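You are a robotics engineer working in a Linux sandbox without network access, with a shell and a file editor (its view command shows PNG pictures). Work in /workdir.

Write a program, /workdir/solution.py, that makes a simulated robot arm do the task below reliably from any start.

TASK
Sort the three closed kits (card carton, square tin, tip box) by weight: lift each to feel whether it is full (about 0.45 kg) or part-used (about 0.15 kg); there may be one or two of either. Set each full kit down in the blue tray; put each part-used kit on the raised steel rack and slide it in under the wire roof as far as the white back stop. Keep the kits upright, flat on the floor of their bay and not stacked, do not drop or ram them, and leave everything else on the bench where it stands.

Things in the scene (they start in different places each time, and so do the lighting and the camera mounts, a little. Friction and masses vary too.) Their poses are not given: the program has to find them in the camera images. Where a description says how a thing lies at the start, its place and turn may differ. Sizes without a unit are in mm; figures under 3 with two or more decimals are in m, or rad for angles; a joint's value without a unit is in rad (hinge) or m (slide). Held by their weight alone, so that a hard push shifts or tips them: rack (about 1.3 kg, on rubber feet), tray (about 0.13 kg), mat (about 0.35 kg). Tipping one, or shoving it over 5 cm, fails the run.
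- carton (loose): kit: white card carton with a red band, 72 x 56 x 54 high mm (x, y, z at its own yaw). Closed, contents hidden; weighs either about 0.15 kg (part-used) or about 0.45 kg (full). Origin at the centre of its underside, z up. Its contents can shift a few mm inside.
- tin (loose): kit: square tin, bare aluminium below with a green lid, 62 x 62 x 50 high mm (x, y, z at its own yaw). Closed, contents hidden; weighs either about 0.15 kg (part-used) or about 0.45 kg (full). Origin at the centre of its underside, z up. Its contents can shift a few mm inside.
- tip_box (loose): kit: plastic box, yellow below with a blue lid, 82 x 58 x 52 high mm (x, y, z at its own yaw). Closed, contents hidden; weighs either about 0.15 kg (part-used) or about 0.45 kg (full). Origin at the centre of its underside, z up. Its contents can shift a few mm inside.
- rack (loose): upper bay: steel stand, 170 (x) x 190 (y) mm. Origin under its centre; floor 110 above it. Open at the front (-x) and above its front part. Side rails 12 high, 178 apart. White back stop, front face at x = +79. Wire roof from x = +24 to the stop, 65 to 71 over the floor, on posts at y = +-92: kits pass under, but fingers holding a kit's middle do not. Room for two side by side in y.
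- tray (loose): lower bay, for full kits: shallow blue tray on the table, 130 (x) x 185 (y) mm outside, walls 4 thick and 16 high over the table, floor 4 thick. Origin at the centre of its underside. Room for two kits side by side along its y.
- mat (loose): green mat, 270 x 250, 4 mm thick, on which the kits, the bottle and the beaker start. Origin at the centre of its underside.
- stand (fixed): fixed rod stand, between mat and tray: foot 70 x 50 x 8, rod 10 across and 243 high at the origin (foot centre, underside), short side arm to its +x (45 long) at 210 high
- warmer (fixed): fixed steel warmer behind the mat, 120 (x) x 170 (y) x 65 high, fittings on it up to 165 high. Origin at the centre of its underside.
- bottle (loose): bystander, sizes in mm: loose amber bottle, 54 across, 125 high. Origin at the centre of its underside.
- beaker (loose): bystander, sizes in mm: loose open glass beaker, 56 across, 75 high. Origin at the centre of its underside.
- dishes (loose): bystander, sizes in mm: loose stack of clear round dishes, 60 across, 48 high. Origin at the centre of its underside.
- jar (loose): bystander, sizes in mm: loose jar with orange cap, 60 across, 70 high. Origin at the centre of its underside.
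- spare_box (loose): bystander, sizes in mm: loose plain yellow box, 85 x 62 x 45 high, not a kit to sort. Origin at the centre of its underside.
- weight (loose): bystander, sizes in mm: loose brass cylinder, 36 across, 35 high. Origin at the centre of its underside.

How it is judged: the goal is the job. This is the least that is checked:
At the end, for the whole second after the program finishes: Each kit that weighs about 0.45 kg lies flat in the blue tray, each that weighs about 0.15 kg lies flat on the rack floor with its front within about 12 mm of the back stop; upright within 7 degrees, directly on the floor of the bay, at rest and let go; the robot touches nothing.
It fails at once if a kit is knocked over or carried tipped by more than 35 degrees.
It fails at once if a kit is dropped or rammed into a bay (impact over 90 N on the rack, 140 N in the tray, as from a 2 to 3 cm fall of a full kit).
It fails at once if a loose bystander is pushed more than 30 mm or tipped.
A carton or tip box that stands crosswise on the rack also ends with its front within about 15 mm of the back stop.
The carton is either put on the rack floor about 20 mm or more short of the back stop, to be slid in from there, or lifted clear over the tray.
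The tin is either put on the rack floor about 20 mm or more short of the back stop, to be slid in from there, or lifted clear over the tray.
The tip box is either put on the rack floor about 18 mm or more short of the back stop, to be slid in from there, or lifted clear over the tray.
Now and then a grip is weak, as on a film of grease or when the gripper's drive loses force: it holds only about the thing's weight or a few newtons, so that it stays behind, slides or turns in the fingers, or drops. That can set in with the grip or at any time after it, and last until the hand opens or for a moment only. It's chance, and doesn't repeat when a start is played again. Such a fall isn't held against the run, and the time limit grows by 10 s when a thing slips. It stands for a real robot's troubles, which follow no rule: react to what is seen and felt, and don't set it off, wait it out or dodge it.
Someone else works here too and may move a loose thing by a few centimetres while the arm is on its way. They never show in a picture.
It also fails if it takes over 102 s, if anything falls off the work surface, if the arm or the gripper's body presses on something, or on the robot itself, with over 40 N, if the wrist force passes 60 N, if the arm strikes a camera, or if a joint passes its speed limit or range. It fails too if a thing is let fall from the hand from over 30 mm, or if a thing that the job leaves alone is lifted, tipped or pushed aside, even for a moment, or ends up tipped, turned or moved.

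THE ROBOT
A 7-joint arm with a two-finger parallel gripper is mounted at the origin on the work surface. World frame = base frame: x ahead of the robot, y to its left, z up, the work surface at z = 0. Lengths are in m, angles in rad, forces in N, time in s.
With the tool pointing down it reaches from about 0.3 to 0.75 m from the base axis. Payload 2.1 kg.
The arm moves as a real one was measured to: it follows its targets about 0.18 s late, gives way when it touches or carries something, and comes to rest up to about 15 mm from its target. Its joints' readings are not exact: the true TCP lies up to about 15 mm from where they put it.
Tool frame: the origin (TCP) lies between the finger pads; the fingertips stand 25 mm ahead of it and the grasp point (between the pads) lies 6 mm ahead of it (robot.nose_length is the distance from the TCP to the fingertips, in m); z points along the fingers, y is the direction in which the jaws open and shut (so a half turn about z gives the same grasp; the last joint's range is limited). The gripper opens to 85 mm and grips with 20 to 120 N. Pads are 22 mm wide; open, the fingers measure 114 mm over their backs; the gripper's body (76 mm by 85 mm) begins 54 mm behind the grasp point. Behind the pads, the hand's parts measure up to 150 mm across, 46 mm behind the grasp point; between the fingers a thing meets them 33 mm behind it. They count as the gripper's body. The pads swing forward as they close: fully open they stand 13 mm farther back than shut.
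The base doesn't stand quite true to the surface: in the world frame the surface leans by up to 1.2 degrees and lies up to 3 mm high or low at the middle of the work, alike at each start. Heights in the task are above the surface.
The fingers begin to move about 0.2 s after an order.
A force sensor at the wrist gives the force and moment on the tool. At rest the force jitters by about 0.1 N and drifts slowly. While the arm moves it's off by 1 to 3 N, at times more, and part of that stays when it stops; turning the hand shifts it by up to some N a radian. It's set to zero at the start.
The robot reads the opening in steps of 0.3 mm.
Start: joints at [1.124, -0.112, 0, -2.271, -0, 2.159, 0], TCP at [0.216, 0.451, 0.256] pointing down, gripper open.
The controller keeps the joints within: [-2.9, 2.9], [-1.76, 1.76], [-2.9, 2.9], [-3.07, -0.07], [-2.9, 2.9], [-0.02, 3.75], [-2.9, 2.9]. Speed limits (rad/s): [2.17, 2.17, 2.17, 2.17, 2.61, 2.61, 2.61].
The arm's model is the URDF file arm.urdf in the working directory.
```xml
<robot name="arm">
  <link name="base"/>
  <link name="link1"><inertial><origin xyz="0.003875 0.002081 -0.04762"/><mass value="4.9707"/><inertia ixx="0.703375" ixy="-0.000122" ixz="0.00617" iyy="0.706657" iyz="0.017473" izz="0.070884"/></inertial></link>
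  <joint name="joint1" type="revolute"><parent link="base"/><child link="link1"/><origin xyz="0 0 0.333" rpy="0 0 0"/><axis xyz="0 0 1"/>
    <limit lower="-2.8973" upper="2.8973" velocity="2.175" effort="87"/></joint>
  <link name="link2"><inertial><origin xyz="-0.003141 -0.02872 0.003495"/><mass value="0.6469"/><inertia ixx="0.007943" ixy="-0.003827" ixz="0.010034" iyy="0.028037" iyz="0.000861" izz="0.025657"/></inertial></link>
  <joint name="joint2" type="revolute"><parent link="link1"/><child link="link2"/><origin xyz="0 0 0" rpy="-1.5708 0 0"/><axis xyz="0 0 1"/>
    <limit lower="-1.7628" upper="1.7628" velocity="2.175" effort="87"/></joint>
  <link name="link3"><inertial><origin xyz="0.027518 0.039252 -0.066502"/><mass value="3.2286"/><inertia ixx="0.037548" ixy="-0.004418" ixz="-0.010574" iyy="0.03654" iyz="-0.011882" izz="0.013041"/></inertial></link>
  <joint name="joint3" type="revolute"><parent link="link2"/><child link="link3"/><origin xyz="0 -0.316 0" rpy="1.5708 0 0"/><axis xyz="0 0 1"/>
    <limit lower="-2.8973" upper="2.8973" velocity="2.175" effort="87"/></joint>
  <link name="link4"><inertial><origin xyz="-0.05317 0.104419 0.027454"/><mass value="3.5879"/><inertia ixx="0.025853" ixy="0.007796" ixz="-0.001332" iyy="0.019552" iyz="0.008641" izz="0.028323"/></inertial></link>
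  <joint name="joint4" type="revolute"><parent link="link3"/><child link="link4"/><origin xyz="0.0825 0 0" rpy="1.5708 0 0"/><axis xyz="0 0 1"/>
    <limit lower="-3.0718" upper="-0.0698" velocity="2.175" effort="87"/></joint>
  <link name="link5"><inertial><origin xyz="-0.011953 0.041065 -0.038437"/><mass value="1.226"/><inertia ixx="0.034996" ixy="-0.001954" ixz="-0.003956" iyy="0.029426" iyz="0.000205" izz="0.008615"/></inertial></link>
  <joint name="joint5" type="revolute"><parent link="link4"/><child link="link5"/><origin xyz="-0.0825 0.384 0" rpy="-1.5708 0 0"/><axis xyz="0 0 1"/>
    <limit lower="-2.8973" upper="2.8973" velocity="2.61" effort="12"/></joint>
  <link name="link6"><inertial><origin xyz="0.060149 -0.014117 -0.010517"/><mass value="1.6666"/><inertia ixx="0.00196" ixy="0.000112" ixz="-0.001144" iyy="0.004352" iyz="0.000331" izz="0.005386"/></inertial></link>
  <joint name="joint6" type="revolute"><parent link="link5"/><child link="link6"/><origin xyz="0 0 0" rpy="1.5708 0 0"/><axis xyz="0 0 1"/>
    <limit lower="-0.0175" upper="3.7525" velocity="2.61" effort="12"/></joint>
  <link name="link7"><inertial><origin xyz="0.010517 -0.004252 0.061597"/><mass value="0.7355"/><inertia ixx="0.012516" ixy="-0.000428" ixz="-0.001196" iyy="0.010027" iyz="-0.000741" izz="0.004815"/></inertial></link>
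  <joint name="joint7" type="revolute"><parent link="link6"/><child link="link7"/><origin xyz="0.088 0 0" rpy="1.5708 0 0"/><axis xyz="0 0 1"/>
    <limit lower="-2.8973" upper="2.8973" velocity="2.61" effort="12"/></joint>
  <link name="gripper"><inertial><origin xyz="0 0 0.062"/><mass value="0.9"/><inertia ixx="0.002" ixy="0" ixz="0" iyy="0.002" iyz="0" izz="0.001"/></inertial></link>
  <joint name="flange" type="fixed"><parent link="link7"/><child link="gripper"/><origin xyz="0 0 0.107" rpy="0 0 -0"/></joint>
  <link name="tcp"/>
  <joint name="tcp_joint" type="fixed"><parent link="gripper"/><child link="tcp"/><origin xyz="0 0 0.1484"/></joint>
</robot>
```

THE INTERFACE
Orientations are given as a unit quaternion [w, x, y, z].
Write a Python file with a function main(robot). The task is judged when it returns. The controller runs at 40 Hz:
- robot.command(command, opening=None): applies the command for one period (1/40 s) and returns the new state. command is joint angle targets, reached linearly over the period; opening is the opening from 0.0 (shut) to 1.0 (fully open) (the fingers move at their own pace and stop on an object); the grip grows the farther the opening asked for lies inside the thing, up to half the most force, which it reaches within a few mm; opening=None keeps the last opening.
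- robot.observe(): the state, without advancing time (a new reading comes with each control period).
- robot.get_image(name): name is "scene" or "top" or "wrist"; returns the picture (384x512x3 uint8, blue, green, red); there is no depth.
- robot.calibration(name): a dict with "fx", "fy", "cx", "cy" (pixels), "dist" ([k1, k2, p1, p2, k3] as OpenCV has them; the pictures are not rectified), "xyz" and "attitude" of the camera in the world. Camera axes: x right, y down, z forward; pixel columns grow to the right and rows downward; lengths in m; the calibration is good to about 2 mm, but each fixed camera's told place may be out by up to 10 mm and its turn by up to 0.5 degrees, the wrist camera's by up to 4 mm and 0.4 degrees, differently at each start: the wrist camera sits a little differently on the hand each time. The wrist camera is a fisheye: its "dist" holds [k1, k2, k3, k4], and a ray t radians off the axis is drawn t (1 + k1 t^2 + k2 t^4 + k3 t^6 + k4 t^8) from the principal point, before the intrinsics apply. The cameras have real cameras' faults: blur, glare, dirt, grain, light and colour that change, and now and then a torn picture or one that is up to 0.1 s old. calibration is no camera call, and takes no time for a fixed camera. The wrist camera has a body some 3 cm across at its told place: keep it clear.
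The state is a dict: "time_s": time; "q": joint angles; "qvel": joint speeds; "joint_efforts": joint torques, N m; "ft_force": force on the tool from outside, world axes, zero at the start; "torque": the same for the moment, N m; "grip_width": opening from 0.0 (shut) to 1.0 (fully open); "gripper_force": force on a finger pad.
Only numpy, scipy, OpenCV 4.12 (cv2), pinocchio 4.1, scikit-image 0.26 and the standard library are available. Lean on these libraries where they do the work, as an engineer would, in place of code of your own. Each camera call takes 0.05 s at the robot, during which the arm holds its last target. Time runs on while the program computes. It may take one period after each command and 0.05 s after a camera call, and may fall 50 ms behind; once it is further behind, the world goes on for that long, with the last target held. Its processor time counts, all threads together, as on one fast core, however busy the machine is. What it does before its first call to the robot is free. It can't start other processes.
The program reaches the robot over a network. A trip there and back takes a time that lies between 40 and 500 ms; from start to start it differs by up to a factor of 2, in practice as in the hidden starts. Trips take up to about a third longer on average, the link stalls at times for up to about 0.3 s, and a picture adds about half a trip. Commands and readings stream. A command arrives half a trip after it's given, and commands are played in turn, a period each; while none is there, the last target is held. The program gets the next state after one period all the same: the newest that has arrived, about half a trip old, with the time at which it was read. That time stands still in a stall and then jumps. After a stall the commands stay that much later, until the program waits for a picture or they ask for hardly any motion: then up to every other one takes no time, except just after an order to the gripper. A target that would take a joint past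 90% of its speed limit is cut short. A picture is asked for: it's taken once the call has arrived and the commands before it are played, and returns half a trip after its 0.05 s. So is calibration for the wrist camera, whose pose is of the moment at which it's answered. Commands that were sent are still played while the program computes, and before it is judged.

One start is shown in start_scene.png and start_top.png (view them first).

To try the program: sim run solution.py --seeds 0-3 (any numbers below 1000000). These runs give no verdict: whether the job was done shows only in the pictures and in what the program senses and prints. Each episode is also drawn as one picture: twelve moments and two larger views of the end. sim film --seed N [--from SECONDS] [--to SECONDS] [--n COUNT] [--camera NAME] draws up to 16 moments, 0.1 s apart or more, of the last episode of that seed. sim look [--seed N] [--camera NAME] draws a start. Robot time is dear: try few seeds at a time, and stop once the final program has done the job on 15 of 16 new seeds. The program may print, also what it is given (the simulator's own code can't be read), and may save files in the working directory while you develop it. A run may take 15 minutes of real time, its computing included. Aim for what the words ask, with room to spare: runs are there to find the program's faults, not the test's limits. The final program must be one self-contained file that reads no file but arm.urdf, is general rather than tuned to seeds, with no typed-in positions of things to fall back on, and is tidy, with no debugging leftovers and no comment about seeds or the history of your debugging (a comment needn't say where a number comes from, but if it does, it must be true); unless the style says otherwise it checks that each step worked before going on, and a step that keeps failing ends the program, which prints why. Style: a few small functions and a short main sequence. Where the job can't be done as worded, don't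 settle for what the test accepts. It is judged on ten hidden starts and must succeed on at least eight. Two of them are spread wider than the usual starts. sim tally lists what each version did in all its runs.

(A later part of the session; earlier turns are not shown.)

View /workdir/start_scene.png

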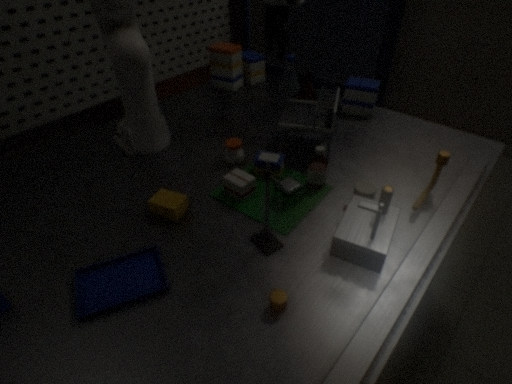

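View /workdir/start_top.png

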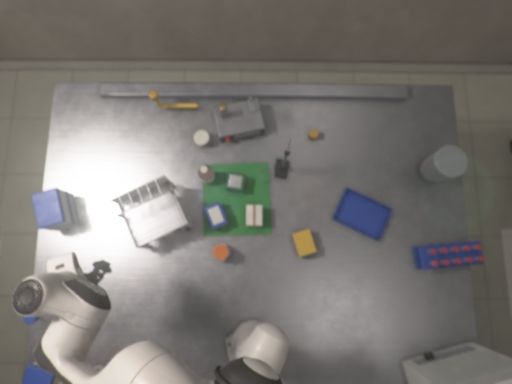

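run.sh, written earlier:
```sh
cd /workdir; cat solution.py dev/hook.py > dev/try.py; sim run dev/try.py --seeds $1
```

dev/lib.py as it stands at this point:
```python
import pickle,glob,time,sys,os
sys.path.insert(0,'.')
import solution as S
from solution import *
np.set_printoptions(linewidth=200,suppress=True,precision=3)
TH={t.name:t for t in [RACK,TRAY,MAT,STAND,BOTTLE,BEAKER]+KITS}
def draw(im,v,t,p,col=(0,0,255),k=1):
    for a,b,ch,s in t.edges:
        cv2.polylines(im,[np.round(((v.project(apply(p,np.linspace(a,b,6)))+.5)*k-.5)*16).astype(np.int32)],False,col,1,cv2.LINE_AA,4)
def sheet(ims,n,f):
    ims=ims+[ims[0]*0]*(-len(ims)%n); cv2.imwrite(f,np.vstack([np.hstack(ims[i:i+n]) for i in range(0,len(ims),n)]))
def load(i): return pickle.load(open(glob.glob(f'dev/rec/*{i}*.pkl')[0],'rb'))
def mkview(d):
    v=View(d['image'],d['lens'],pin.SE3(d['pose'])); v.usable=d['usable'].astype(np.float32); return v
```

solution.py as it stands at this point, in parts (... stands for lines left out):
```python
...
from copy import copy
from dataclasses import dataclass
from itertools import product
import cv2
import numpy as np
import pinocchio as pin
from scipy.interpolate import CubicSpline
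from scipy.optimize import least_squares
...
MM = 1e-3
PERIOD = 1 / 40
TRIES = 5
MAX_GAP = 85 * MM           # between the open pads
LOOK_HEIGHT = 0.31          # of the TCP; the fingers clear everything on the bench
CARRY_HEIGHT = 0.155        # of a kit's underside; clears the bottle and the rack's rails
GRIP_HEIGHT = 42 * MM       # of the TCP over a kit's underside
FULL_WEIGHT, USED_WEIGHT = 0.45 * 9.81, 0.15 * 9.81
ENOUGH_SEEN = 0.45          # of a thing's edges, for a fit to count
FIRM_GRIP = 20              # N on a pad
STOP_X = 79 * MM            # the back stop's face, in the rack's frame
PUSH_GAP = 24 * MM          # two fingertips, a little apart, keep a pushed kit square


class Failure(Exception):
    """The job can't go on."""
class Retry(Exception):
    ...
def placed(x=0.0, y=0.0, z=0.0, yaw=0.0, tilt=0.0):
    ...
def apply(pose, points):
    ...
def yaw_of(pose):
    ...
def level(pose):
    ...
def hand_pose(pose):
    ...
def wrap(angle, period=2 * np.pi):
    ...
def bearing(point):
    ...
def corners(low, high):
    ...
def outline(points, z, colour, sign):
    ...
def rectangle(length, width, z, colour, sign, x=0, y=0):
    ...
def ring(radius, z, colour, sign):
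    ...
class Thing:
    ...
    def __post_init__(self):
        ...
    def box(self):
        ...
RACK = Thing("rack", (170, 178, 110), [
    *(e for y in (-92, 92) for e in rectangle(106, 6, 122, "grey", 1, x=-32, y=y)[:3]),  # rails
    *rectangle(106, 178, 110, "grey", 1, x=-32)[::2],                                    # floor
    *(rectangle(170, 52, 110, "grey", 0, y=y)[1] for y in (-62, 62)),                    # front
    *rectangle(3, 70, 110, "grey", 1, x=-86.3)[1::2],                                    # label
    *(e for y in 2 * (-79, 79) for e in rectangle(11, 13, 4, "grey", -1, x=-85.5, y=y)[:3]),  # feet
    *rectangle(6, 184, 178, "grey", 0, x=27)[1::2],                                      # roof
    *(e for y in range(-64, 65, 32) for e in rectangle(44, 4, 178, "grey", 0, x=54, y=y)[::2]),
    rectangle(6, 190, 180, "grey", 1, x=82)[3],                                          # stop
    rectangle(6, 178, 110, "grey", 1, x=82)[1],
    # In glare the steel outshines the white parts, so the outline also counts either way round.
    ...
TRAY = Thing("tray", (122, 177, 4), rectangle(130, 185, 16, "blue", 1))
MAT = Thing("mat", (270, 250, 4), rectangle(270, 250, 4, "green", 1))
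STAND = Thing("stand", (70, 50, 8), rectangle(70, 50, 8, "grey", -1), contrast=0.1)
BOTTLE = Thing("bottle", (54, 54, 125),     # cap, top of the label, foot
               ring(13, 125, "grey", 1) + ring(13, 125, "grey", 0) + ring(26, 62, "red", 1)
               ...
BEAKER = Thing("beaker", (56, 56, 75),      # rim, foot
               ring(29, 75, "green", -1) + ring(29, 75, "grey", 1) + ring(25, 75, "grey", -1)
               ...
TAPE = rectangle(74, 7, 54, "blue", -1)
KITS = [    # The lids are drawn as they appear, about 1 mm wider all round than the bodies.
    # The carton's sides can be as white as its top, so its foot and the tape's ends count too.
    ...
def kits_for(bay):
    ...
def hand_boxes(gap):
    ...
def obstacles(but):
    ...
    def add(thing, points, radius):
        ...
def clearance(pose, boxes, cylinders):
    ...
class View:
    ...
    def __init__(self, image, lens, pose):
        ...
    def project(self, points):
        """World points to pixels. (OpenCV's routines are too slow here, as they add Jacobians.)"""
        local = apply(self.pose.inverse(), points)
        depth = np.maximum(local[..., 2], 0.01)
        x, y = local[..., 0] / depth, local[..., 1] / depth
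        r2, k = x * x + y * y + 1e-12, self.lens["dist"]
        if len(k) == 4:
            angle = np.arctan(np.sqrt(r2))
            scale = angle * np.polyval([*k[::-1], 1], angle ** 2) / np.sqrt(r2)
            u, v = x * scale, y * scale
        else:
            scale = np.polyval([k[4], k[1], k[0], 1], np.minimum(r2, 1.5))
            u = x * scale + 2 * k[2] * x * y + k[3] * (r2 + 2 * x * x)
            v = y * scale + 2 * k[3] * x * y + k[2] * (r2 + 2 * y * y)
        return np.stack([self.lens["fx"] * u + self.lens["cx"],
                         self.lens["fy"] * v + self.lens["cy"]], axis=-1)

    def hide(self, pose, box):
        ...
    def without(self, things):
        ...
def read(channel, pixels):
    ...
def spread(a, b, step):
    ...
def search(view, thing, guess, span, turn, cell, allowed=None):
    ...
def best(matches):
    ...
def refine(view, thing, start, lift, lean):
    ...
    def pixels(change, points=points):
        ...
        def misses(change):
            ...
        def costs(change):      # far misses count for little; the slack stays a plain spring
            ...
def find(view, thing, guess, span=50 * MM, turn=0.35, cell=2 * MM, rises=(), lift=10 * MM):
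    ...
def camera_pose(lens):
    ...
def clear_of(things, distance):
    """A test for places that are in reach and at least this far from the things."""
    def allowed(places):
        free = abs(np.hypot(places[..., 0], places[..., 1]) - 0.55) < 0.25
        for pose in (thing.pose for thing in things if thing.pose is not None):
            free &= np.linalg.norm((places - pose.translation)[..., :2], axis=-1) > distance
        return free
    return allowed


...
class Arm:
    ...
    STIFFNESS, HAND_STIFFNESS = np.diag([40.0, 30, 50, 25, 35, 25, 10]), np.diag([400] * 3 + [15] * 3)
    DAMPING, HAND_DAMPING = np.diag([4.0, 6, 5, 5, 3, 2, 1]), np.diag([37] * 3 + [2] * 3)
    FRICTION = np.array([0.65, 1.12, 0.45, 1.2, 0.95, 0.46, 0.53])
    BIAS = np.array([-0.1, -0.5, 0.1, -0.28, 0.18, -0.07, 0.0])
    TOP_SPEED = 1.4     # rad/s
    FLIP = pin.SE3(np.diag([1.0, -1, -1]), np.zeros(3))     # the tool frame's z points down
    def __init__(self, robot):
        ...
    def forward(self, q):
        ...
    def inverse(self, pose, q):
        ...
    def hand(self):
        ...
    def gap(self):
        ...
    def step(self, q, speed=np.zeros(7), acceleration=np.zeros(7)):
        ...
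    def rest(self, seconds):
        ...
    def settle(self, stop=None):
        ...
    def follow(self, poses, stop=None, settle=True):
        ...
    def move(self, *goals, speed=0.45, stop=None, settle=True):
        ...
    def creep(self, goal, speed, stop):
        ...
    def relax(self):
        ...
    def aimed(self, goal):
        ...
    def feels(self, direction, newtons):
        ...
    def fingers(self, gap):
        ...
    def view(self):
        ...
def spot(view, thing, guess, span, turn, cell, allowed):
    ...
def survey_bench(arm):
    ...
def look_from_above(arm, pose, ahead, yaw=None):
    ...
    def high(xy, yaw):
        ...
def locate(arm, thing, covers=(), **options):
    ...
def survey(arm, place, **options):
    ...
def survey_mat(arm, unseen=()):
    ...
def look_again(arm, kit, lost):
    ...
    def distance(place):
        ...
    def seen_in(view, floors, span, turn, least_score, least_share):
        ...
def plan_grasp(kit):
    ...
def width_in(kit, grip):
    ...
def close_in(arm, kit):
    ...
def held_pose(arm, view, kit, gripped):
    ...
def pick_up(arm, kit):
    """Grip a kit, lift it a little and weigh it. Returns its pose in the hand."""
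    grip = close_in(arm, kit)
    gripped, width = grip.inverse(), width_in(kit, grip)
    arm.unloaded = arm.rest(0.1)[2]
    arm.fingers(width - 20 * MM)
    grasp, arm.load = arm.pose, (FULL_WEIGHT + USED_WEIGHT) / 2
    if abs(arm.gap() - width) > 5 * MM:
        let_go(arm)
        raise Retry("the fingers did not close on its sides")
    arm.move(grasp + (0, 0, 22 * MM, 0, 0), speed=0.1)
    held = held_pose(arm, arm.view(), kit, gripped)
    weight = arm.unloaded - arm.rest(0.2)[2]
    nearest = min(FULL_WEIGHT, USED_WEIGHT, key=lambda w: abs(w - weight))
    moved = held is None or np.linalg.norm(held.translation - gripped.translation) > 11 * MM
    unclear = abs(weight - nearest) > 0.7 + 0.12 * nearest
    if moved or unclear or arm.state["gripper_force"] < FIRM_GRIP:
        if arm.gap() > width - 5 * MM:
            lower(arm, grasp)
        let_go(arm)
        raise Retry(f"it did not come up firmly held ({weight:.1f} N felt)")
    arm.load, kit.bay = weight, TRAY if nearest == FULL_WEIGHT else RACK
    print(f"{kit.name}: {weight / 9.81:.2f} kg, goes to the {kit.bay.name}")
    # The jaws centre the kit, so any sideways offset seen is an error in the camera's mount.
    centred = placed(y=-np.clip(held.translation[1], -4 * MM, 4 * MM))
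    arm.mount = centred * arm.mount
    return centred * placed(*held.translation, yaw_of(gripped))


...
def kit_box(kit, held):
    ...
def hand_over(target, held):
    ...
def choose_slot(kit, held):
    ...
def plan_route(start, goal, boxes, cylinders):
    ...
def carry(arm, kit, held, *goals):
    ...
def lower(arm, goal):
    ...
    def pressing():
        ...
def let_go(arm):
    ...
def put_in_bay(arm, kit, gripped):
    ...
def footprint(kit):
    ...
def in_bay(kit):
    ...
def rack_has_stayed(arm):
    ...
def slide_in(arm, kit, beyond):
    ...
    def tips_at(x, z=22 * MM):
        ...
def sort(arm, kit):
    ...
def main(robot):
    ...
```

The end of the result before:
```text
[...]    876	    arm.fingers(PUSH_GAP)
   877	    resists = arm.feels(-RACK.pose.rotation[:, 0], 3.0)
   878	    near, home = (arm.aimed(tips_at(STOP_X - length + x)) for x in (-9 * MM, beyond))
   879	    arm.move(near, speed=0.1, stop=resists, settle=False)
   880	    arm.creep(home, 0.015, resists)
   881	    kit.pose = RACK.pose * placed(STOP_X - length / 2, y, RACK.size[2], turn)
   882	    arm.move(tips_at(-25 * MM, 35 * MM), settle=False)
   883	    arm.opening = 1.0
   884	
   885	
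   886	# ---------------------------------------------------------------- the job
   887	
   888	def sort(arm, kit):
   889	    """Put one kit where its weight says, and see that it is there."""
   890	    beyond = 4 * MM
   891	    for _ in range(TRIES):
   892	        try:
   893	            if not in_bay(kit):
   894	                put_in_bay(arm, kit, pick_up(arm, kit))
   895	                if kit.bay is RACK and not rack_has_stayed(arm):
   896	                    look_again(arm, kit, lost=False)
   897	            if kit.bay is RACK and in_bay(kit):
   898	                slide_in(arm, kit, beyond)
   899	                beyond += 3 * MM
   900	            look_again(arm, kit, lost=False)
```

```bash
cd /workdir && cat -n solution.py | sed -n 900,960p; cat dev/t9.py; cat dev/run.sh; cat dev/hook.py; cat dev/ed.py; sim tally
```

```text
   900	            look_again(arm, kit, lost=False)
   901	        except Retry as why:
   902	            print(f"{kit.name}: {why}")
   903	            look_again(arm, kit, lost=True)
   904	        if in_bay(kit) and (kit.bay is TRAY or footprint(kit)[1][0] > STOP_X - 6 * MM):
   905	            kit.done = True
   906	            gap = f", {(STOP_X - footprint(kit)[1][0]) / MM:.0f} mm from the stop"
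   907	            print(f"{kit.name}: seen in the {kit.bay.name}{gap if kit.bay is RACK else ''}")
   908	            return
   909	    raise Failure(f"the {kit.name} is not in its place after {TRIES} tries")
   910	
   911	
   912	def main(robot):
   913	    arm = Arm(robot)
   914	    try:
   915	        survey_bench(arm)
   916	        for turn in range(len(KITS)):
   917	            survey_mat(arm, unseen=[] if turn else [TRAY, STAND, *KITS])
   918	            sort(arm, max((kit for kit in KITS if not kit.done), key=lambda k: plan_grasp(k)[0]))
   919	        print("all three kits are sorted")
   920	    except Failure as why:
   921	        print(f"stopped: {why}")
from lib import *
log,shots=pickle.load(open(sorted(glob.glob('dev/probe_*.pkl'))[0],'rb'))
class A:
  class robot:
    calibration=lambda n: shots[0][2]
    get_image=lambda n: im
    observe=lambda: shots[0][3]
def sv(*a,**k):
    c.append(hand_pose(RACK.pose)[[0,1,3]])
    if RACK.pose.translation[1]<.1 or RACK.pose.translation[0]<.3: raise Failure('no')
S.survey=sv; R=[]
for i in [1,3,5,7,9,11]+list(range(15,69)):
    im=cv2.imread(f'pics/look_{i}.png'); c=[]; survey_bench(A); R.append([np.hypot(*c[-1][:2]),*c[-1],i])
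    if len(c)>1: print(i,c)
R=np.array(R); print(R[np.argsort(R[:,0])][:6],R.min(0),R.max(0))
A.robot.calibration=lambda n: shots[4][2]; arm=Arm(A.robot)
for tilt,z in((0,.155),(.08,.155),(.35,.155),(0,.2),(0,.31)):
    q=arm.q
    for r in np.arange(.5,.2,-.005):
        try: q=arm.inverse([r*.8,r*.6,z,.3,tilt],q)
        except Failure: print(tilt,z,r); break
cd /workdir; cat solution.py dev/hook.py > dev/try.py; sim run dev/try.py --seeds $1

# ---- development recorder
import pickle as _pk, time as _tm, os as _os, traceback as _tb
_REC={'views':[],'log':[],'fits':[]}; _NOW=[0.]
_vi=View.__init__
def _init(self,image,lens,pose):
    _vi(self,image,lens,pose); self.idx=len(_REC['views']); _REC['views'].append(dict(image=np.array(image,np.uint8),lens=lens,pose=pose.homogeneous.copy(),t=_NOW[0],usable=self.usable))
View.__init__=_init
_se,_re=search,refine
def search(view,thing,guess,*a,**k):
    r=_se(view,thing,guess,*a,**k); _REC['fits'].append(('s',view.idx,thing.name,r[1].homogeneous.copy(),float(r[0]),guess.homogeneous.copy())); return r
def refine(view,thing,start,*a,**k):
    r=_re(view,thing,start,*a,**k); _REC['fits'].append(('r',view.idx,thing.name,r[0].homogeneous.copy(),float(r[1]),start.homogeneous.copy())); return r
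_st=Arm.step
def _step(self,q,*a):
    _st(self,q,*a); _NOW[0]=self.state['time_s']; _REC['log'].append((q,dict(self.state,opening=self.opening)))
Arm.step=_step
_REC['calls']=[]
def _trace(n):
    f=globals()[n]
    def g(*a,**k):
        _REC['calls'].append((_NOW[0],n,[x.name for x in a if isinstance(x,Thing)])); return f(*a,**k)
    globals()[n]=g
for _n in 'survey survey_mat look_again close_in put_in_bay lower let_go slide_in'.split():
    if _n in globals(): _trace(_n)
_la=look_again
def look_again(arm,kit,lost):
    _la(arm,kit,lost)
    if kit.bay: print(f'  {_NOW[0]:.1f}',kit.name,'footprint',np.round(np.array(footprint(kit))*1e3).astype(int).tolist())
_lo=lower
def lower(arm,goal):
    r=_lo(arm,goal); print(f'  {_NOW[0]:.1f} touch {r*1e3:.1f} F',round(arm.state['ft_force'][2]-arm.unloaded,1)); return r
_ci=close_in
def close_in(arm,kit):
    room,grip,gap=plan_grasp(kit); print(f'  {_NOW[0]:.1f} grasp {kit.name} room {room*1e3:.0f} slack {gap*1e3:.0f}',np.round(grip.translation[:2]*1e3)); return _ci(arm,kit)
_hp=held_pose
def held_pose(*a):
    r=_hp(*a); print(f'  {_NOW[0]:.1f} held',None if r is None else (np.round(r.translation*1e3,1).tolist(),np.round(np.degrees(pin.rpy.matrixToRpy(r.rotation)),1).tolist())); return r
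_main=main
def main(robot):
    try: _main(robot)
    except Exception: print(_tb.format_exc()[-700:])
    _id=f'{int(_tm.time())%100000:05d}_{_os.getpid()}'; print('REC',_id,'t',_NOW[0])
    for v in _REC['views']: v['usable']=v['usable'].astype(bool)
    _pk.dump(_REC,open(f'dev/rec/{_id}.pkl','wb'))
s=open('solution.py').read()
def rep(a,b):
    global s
    assert s.count(a)==1,(s.count(a),a); s=s.replace(a,b)
def between(a,b,new):
    global s
    i=s.index(a); j=s.index(b,i); s=s[:i]+new+s[j:]
def save(): open('solution.py','w').write(s)
version 1, dev/probe.py: 2 runs, on seeds 0-1; peak wrist force 4 N, highest fall 0 mm, largest shift of a thing to be left alone 0 mm
version 2, dev/probe2.py: 3 runs, on seeds 1-3; peak wrist force 19 N, highest fall 0 mm, largest shift of a thing to be left alone 0 mm
version 3, dev/try.py: 2 runs, on seeds 0-1; peak wrist force 10 N, highest fall 3 mm, largest shift of a thing to be left alone 469 mm
version 4, dev/try.py: 4 runs, on seeds 0,2-4; peak wrist force 15 N, highest fall 3 mm, largest shift of a thing to be left alone 452 mm
version 5, dev/try.py: 6 runs, on seeds 0,4-8; peak wrist force 10 N, highest fall 3 mm, largest shift of a thing to be left alone 492 mm
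version 6, dev/try.py: 8 runs, on seeds 7,9-15; peak wrist force 10 N, highest fall 6 mm, largest shift of a thing to be left alone 564 mm
version 7, dev/drop.py: 2 runs, on seeds 4-5; peak wrist force 8 N, highest fall 80 mm, largest shift of a thing to be left alone 471 mm
The program as it stands hasn't run.
```

```bash
cd /workdir && python - <<'E'
exec(open('dev/ed.py').read())
rep('''World points to pixels. (OpenCV's routines are too slow here, as they add Jacobians.)''','''World points to pixels, for arrays of any shape and for either kind of lens.''')
rep('''    """A test for places that are in reach and at least this far from the things."""''','''    """A test for places in reach, ahead of the base, and at least this far from the things."""''')
rep('''        free = abs(np.hypot(places[..., 0], places[..., 1]) - 0.55) < 0.25
''','''        free = (abs(np.hypot(places[..., 0], places[..., 1]) - 0.55) < 0.25) & (places[..., 0] > 0.1)
''')
save()
E
cat > dev/hook2.py <<'E'

import time as _tm
_main=main; _sm=survey_mat; _first={}
def survey_mat(arm,unseen=()):
    v=_sm(arm,unseen)
    if not _first:
        _first.update({t.name:t.pose for t in (MAT,BOTTLE,BEAKER)})
    return v
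def main(robot):
    _i=f'{int(_tm.time())%100000}_{np.random.randint(1000)}'
    a=[np.median([robot.get_image(n) for _ in range(2)],axis=0) for n in('top','scene')]
    _A=[]; _ai=Arm.__init__
    def ai(self,r): _ai(self,r); _A.append((self,self.pose.copy()))
    Arm.__init__=ai
    _main(robot)
    arm,p0=_A[0]; print('t',arm.state['time_s'])
    _sm(arm)
    for t in (MAT,BOTTLE,BEAKER):
        if t.pose is not None and _first[t.name] is not None: print(t.name,'shift mm',np.round((t.pose.translation-_first[t.name].translation)*1e3,1))
    arm.move(p0)
    b=[np.median([robot.get_image(n) for _ in range(2)],axis=0) for n in('top','scene')]
    cv2.imwrite(f'dev/ba_{_i}.png',np.vstack([np.hstack([x,y,cv2.absdiff(x,y)*3]) for x,y in zip(a,b)]).clip(0,255).astype(np.uint8)); print(_i)
E
python dev/t9.py 2>&1 | tail -20; cat solution.py dev/hook2.py > dev/try2.py; sim run dev/try2.py --seeds 8,6,32,5
```

```text
[[ 0.473  0.405  0.245  0.176 16.   ]
 [ 0.492  0.445  0.21   0.412 46.   ]
 [ 0.503  0.445  0.235  0.118 47.   ]
 [ 0.505  0.41   0.295  0.412 25.   ]
 [ 0.508  0.41   0.3    0.294 32.   ]
 [ 0.51   0.38   0.34   0.235 21.   ]] [0.473 0.38  0.185 0.118 1.   ] [ 0.72   0.635  0.455  0.471 68.   ]
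0 0.155 0.2899999999999998
0.08 0.155 0.30999999999999983
0.35 0.155 0.3699999999999999
0 0.2 0.2649999999999998
seed 8: ran (67.11 s, 2.6 s of it while the program computed)
  peaks (forces smoothed over 0.04 s; joint_speed as a share of its limit): {'wrist_N': 10.45, 'joint_speed': 0.54}; upsets: ['rack was moved 16 mm at 48.9 s']
  printed:
    carton: 0.48 kg, goes to the tray
    carton: seen in the tray
    tin: 0.51 kg, goes to the tray
    tin: seen in the tray
    tip box: 0.14 kg, goes to the rack
    tip box: seen in the rack, 1 mm from the stop
    all three kits are sorted
    t 59.2417
    mat shift mm [ 0.   1.1 -0.3]
    bottle shift mm [ 0.3 -0.9 -0.3]
    beaker shift mm [ 0.   1.1 -0.3]
    23037_410
seed 6: ran (65.87 s, 2.78 s of it while the program computed)
  peaks (forces smoothed over 0.04 s; joint_speed as a share of its limit): {'wrist_N': 8.24, 'joint_speed': 0.54}
  printed:
    tin: 0.52 kg, goes to the tray
    tin: seen in the tray
    carton: 0.55 kg, goes to the tray
    carton: seen in the tray
    tip box: 0.17 kg, goes to the rack
    tip box: seen in the rack, 1 mm from the stop
    all three kits are sorted
    t 57.4333
    mat shift mm [-0.7 -3.4 -0.4]
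    bottle shift mm [-0.7 -3.4 -0.4]
    beaker shift mm [-0.8 -3.3 -0.4]
    23037_5
seed 32: ran (64.06 s, 2.51 s of it while the program computed)
  peaks (forces smoothed over 0.04 s; joint_speed as a share of its limit): {'wrist_N': 9.39, 'joint_speed': 0.54}
  printed:
    tip box: 0.19 kg, goes to the rack
    tip box: seen in the rack, 0 mm from the stop
    tin: 0.49 kg, goes to the tray
    tin: seen in the tray
    carton: 0.52 kg, goes to the tray
    carton: seen in the tray
    all three kits are sorted
    t 56.4333
    mat shift mm [-0.5 -1.1 -1.3]
    bottle shift mm [ 1.2 -1.  -1.3]
    beaker shift mm [-0.1 -0.9 -1.3]
    23037_958
seed 5: ran (69.78 s, 2.81 s of it while the program computed)
  peaks (forces smoothed over 0.04 s; joint_speed as a share of its limit): {'wrist_N': 8.44, 'joint_speed': 0.54}
  printed:
    tin: 0.16 kg, goes to the rack
    tin: seen in the rack, 3 mm from the stop
    carton: 0.13 kg, goes to the rack
    carton: seen in the rack, 1 mm from the stop
    tip box: 0.45 kg, goes to the tray
    tip box: seen in the tray
    all three kits are sorted
    t 62.2667
    mat shift mm [-0.3 -2.4 -0.3]
    bottle shift mm [-0.6 -0.4 -0.3]
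    beaker shift mm [-0.4 -2.4 -0.3]
    23037_921
seed 5 drawn, picture: /workdir/pics/film_31_5.png
seed 6 drawn, picture: /workdir/pics/film_31_6.png
seed 8 drawn, picture: /workdir/pics/film_31_8.png
seed 32 drawn, picture: /workdir/pics/film_31_32.png
4 run
```

```bash
cd /workdir && ls dev/ba_*; sim tally | tail -3
```

View /workdir/dev/ba_23037_5.png

View /workdir/dev/ba_23037_921.png

```text
dev/ba_23037_410.png
dev/ba_23037_5.png
dev/ba_23037_921.png
dev/ba_23037_958.png
version 7, dev/drop.py: 2 runs, on seeds 4-5; peak wrist force 8 N, highest fall 80 mm, largest shift of a thing to be left alone 471 mm
version 8, dev/try2.py: 4 runs, on seeds 5-6,8,32; peak wrist force 10 N, highest fall 3 mm, largest shift of a thing to be left alone 515 mm
The program as it stands hasn't run.
```

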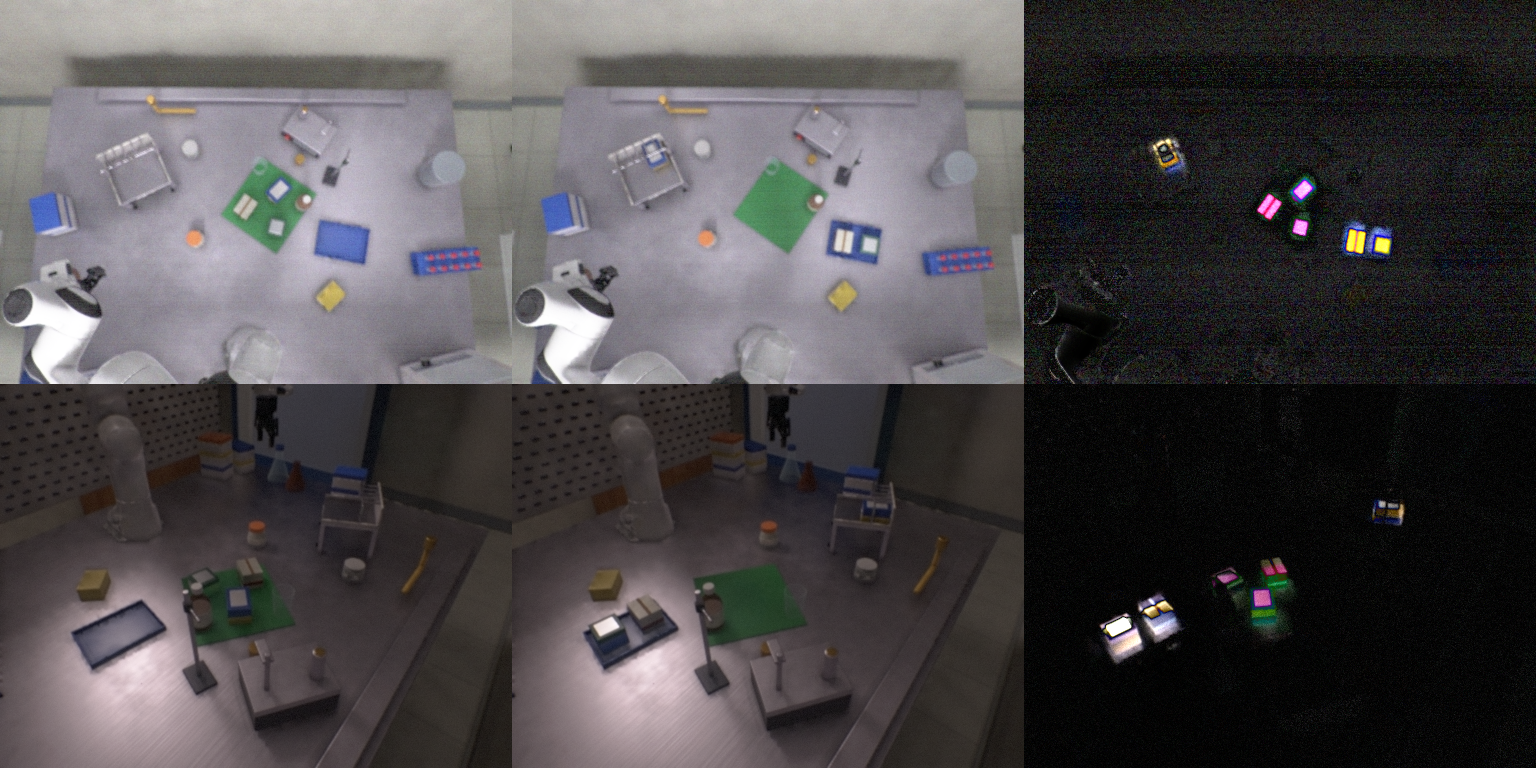

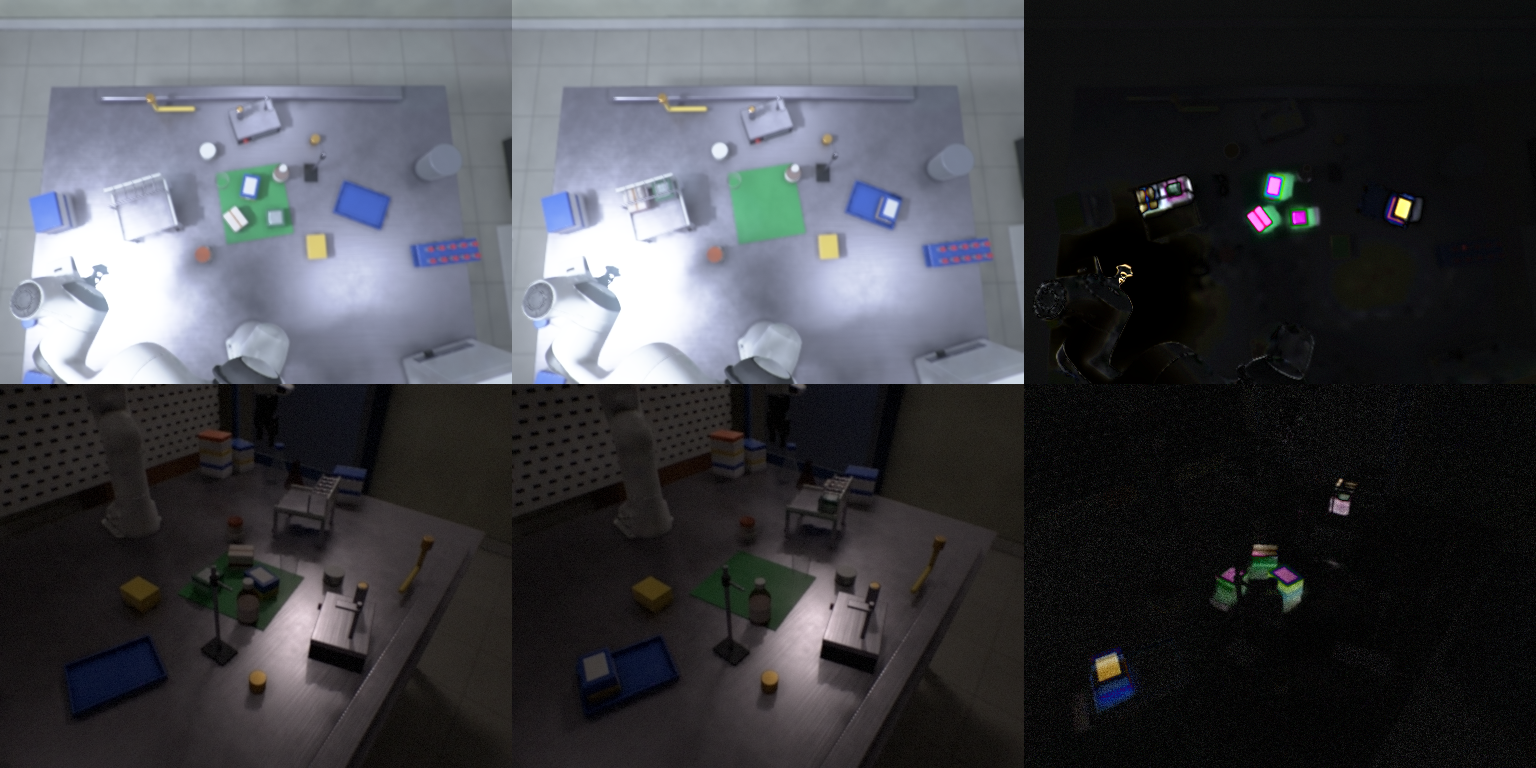

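```bash
cd /workdir && python - <<'E'
exec(open('dev/ed.py').read())
rep('''    nearest = min(FULL_WEIGHT, USED_WEIGHT, key=lambda w: abs(w - weight))
''','')
rep('''    unclear = abs(weight - nearest) > 0.7 + 0.12 * nearest
''','''    unclear = abs(weight - MIDDLE_WEIGHT) < 0.4 or not 0.4 * USED_WEIGHT < weight < 1.6 * FULL_WEIGHT
''')
rep("arm.pose, (FULL_WEIGHT + USED_WEIGHT) / 2","arm.pose, MIDDLE_WEIGHT")
rep("TRAY if nearest == FULL_WEIGHT else RACK","TRAY if weight > MIDDLE_WEIGHT else RACK")
rep('''0.45 * 9.81, 0.15 * 9.81
''','''0.45 * 9.81, 0.15 * 9.81
MIDDLE_WEIGHT = (FULL_WEIGHT + USED_WEIGHT) / 2
''')
save()
E
python -c "import solution" && sim run solution.py --seeds 100-107
```

```text
seed 100: ran (66.43 s, 3.24 s of it while the program computed)
  peaks (forces smoothed over 0.04 s; joint_speed as a share of its limit): {'wrist_N': 7.05, 'joint_speed': 0.56}
  printed:
    tip box: 0.41 kg, goes to the tray
    tip box: seen in the tray
    tin: 0.16 kg, goes to the rack
    tin: seen in the rack, 1 mm from the stop
    carton: 0.20 kg, goes to the rack
    carton: seen in the rack, 1 mm from the stop
    all three kits are sorted
seed 101: ran (107.33 s, 4.3 s of it while the program computed)
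  peaks (forces smoothed over 0.04 s; joint_speed as a share of its limit): {'wrist_N': 9.95, 'joint_speed': 0.54}
  printed:
    tin: 0.16 kg, goes to the rack
    tin: seen in the rack, 1 mm from the stop
    tip box: 0.47 kg, goes to the tray
    tip box: seen in the tray
    carton: it did not come up firmly held (1.9 N felt)
    carton: it did not come up firmly held (1.7 N felt)
    carton: it did not come up firmly held (2.1 N felt)
    carton: it did not come up firmly held (1.5 N felt)
    carton: it did not come up firmly held (1.4 N felt)
    stopped: the carton is not in its place after 5 tries
seed 102: ran (78.93 s, 6.13 s of it while the program computed)
  peaks (forces smoothed over 0.04 s; joint_speed as a share of its limit): {'wrist_N': 8.03, 'joint_speed': 0.56}; upsets: ['rack was moved 26 mm at 31.9 s']
  printed:
    tip box: 0.47 kg, goes to the tray
    tip box: seen in the tray
    tin: 0.16 kg, goes to the rack
    tin: seen in the rack, 2 mm from the stop
    carton: 0.17 kg, goes to the rack
    carton: it has been moved, so the grasp needs planning again
    stopped: can't find the carton standing upright
seed 103: ran (58.83 s, 2.77 s of it while the program computed)
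  peaks (forces smoothed over 0.04 s; joint_speed as a share of its limit): {'wrist_N': 11.97, 'joint_speed': 0.54}; upsets: ['rack was moved 18 mm at 13.1 s']
  printed:
    carton: 0.13 kg, goes to the rack
    carton: seen in the rack, 1 mm from the stop
    tin: 0.47 kg, goes to the tray
    tin: seen in the tray
    tip box: 0.50 kg, goes to the tray
    tip box: seen in the tray
    all three kits are sorted
seed 104: ran (100.87 s, 6.42 s of it while the program computed)
  peaks (forces smoothed over 0.04 s; joint_speed as a share of its limit): {'wrist_N': 10.47, 'joint_speed': 0.54}
  printed:
    tip box: 0.51 kg, goes to the tray
    tip box: seen in the tray
    tin: 0.50 kg, goes to the tray
    tin: seen in the tray
    carton: it did not come up firmly held (1.8 N felt)
    carton: it did not come up firmly held (1.6 N felt)
    carton: it did not come up firmly held (2.1 N felt)
    carton: it did not come up firmly held (1.8 N felt)
    carton: it did not come up firmly held (1.9 N felt)
    stopped: the carton is not in its place after 5 tries
seed 105: ran (72.7 s, 3.97 s of it while the program computed)
  peaks (forces smoothed over 0.04 s; joint_speed as a share of its limit): {'wrist_N': 14.94, 'joint_speed': 0.62}; upsets: ['rack was moved 29 mm at 24.2 s']
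  printed:
    tip box: it did not come up firmly held (1.5 N felt)
    tip box: 0.17 kg, goes to the rack
    tip box: seen in the rack, 0 mm from the stop
    tin: 0.48 kg, goes to the tray
    tin: seen in the tray
    carton: 0.49 kg, goes to the tray
    carton: seen in the tray
    all three kits are sorted
seed 106: ran (60.13 s, 2.99 s of it while the program computed)
  peaks (forces smoothed over 0.04 s; joint_speed as a share of its limit): {'wrist_N': 9.41, 'joint_speed': 0.56}
  printed:
    tin: 0.48 kg, goes to the tray
    tin: seen in the tray
    tip box: 0.42 kg, goes to the tray
    tip box: seen in the tray
    carton: 0.20 kg, goes to the rack
    carton: seen in the rack, 0 mm from the stop
    all three kits are sorted
seed 107: ran (59.49 s, 2.92 s of it while the program computed)
  peaks (forces smoothed over 0.04 s; joint_speed as a share of its limit): {'wrist_N': 8.87, 'joint_speed': 0.55}
  printed:
    carton: 0.19 kg, goes to the rack
    carton: seen in the rack, 1 mm from the stop
    tin: 0.43 kg, goes to the tray
    tin: seen in the tray
    tip box: 0.51 kg, goes to the tray
    tip box: seen in the tray
    all three kits are sorted
seed 100 drawn, picture: /workdir/pics/film_39_100.png
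seed 101 drawn, picture: /workdir/pics/film_39_101.png
seed 102 drawn, picture: /workdir/pics/film_39_102.png
seed 103 drawn, picture: /workdir/pics/film_39_103.png
seed 104 drawn, picture: /workdir/pics/film_39_104.png
seed 105 drawn, picture: /workdir/pics/film_39_105.png
seed 106 drawn, picture: /workdir/pics/film_39_106.png
seed 107 drawn, picture: /workdir/pics/film_39_107.png
8 run
```

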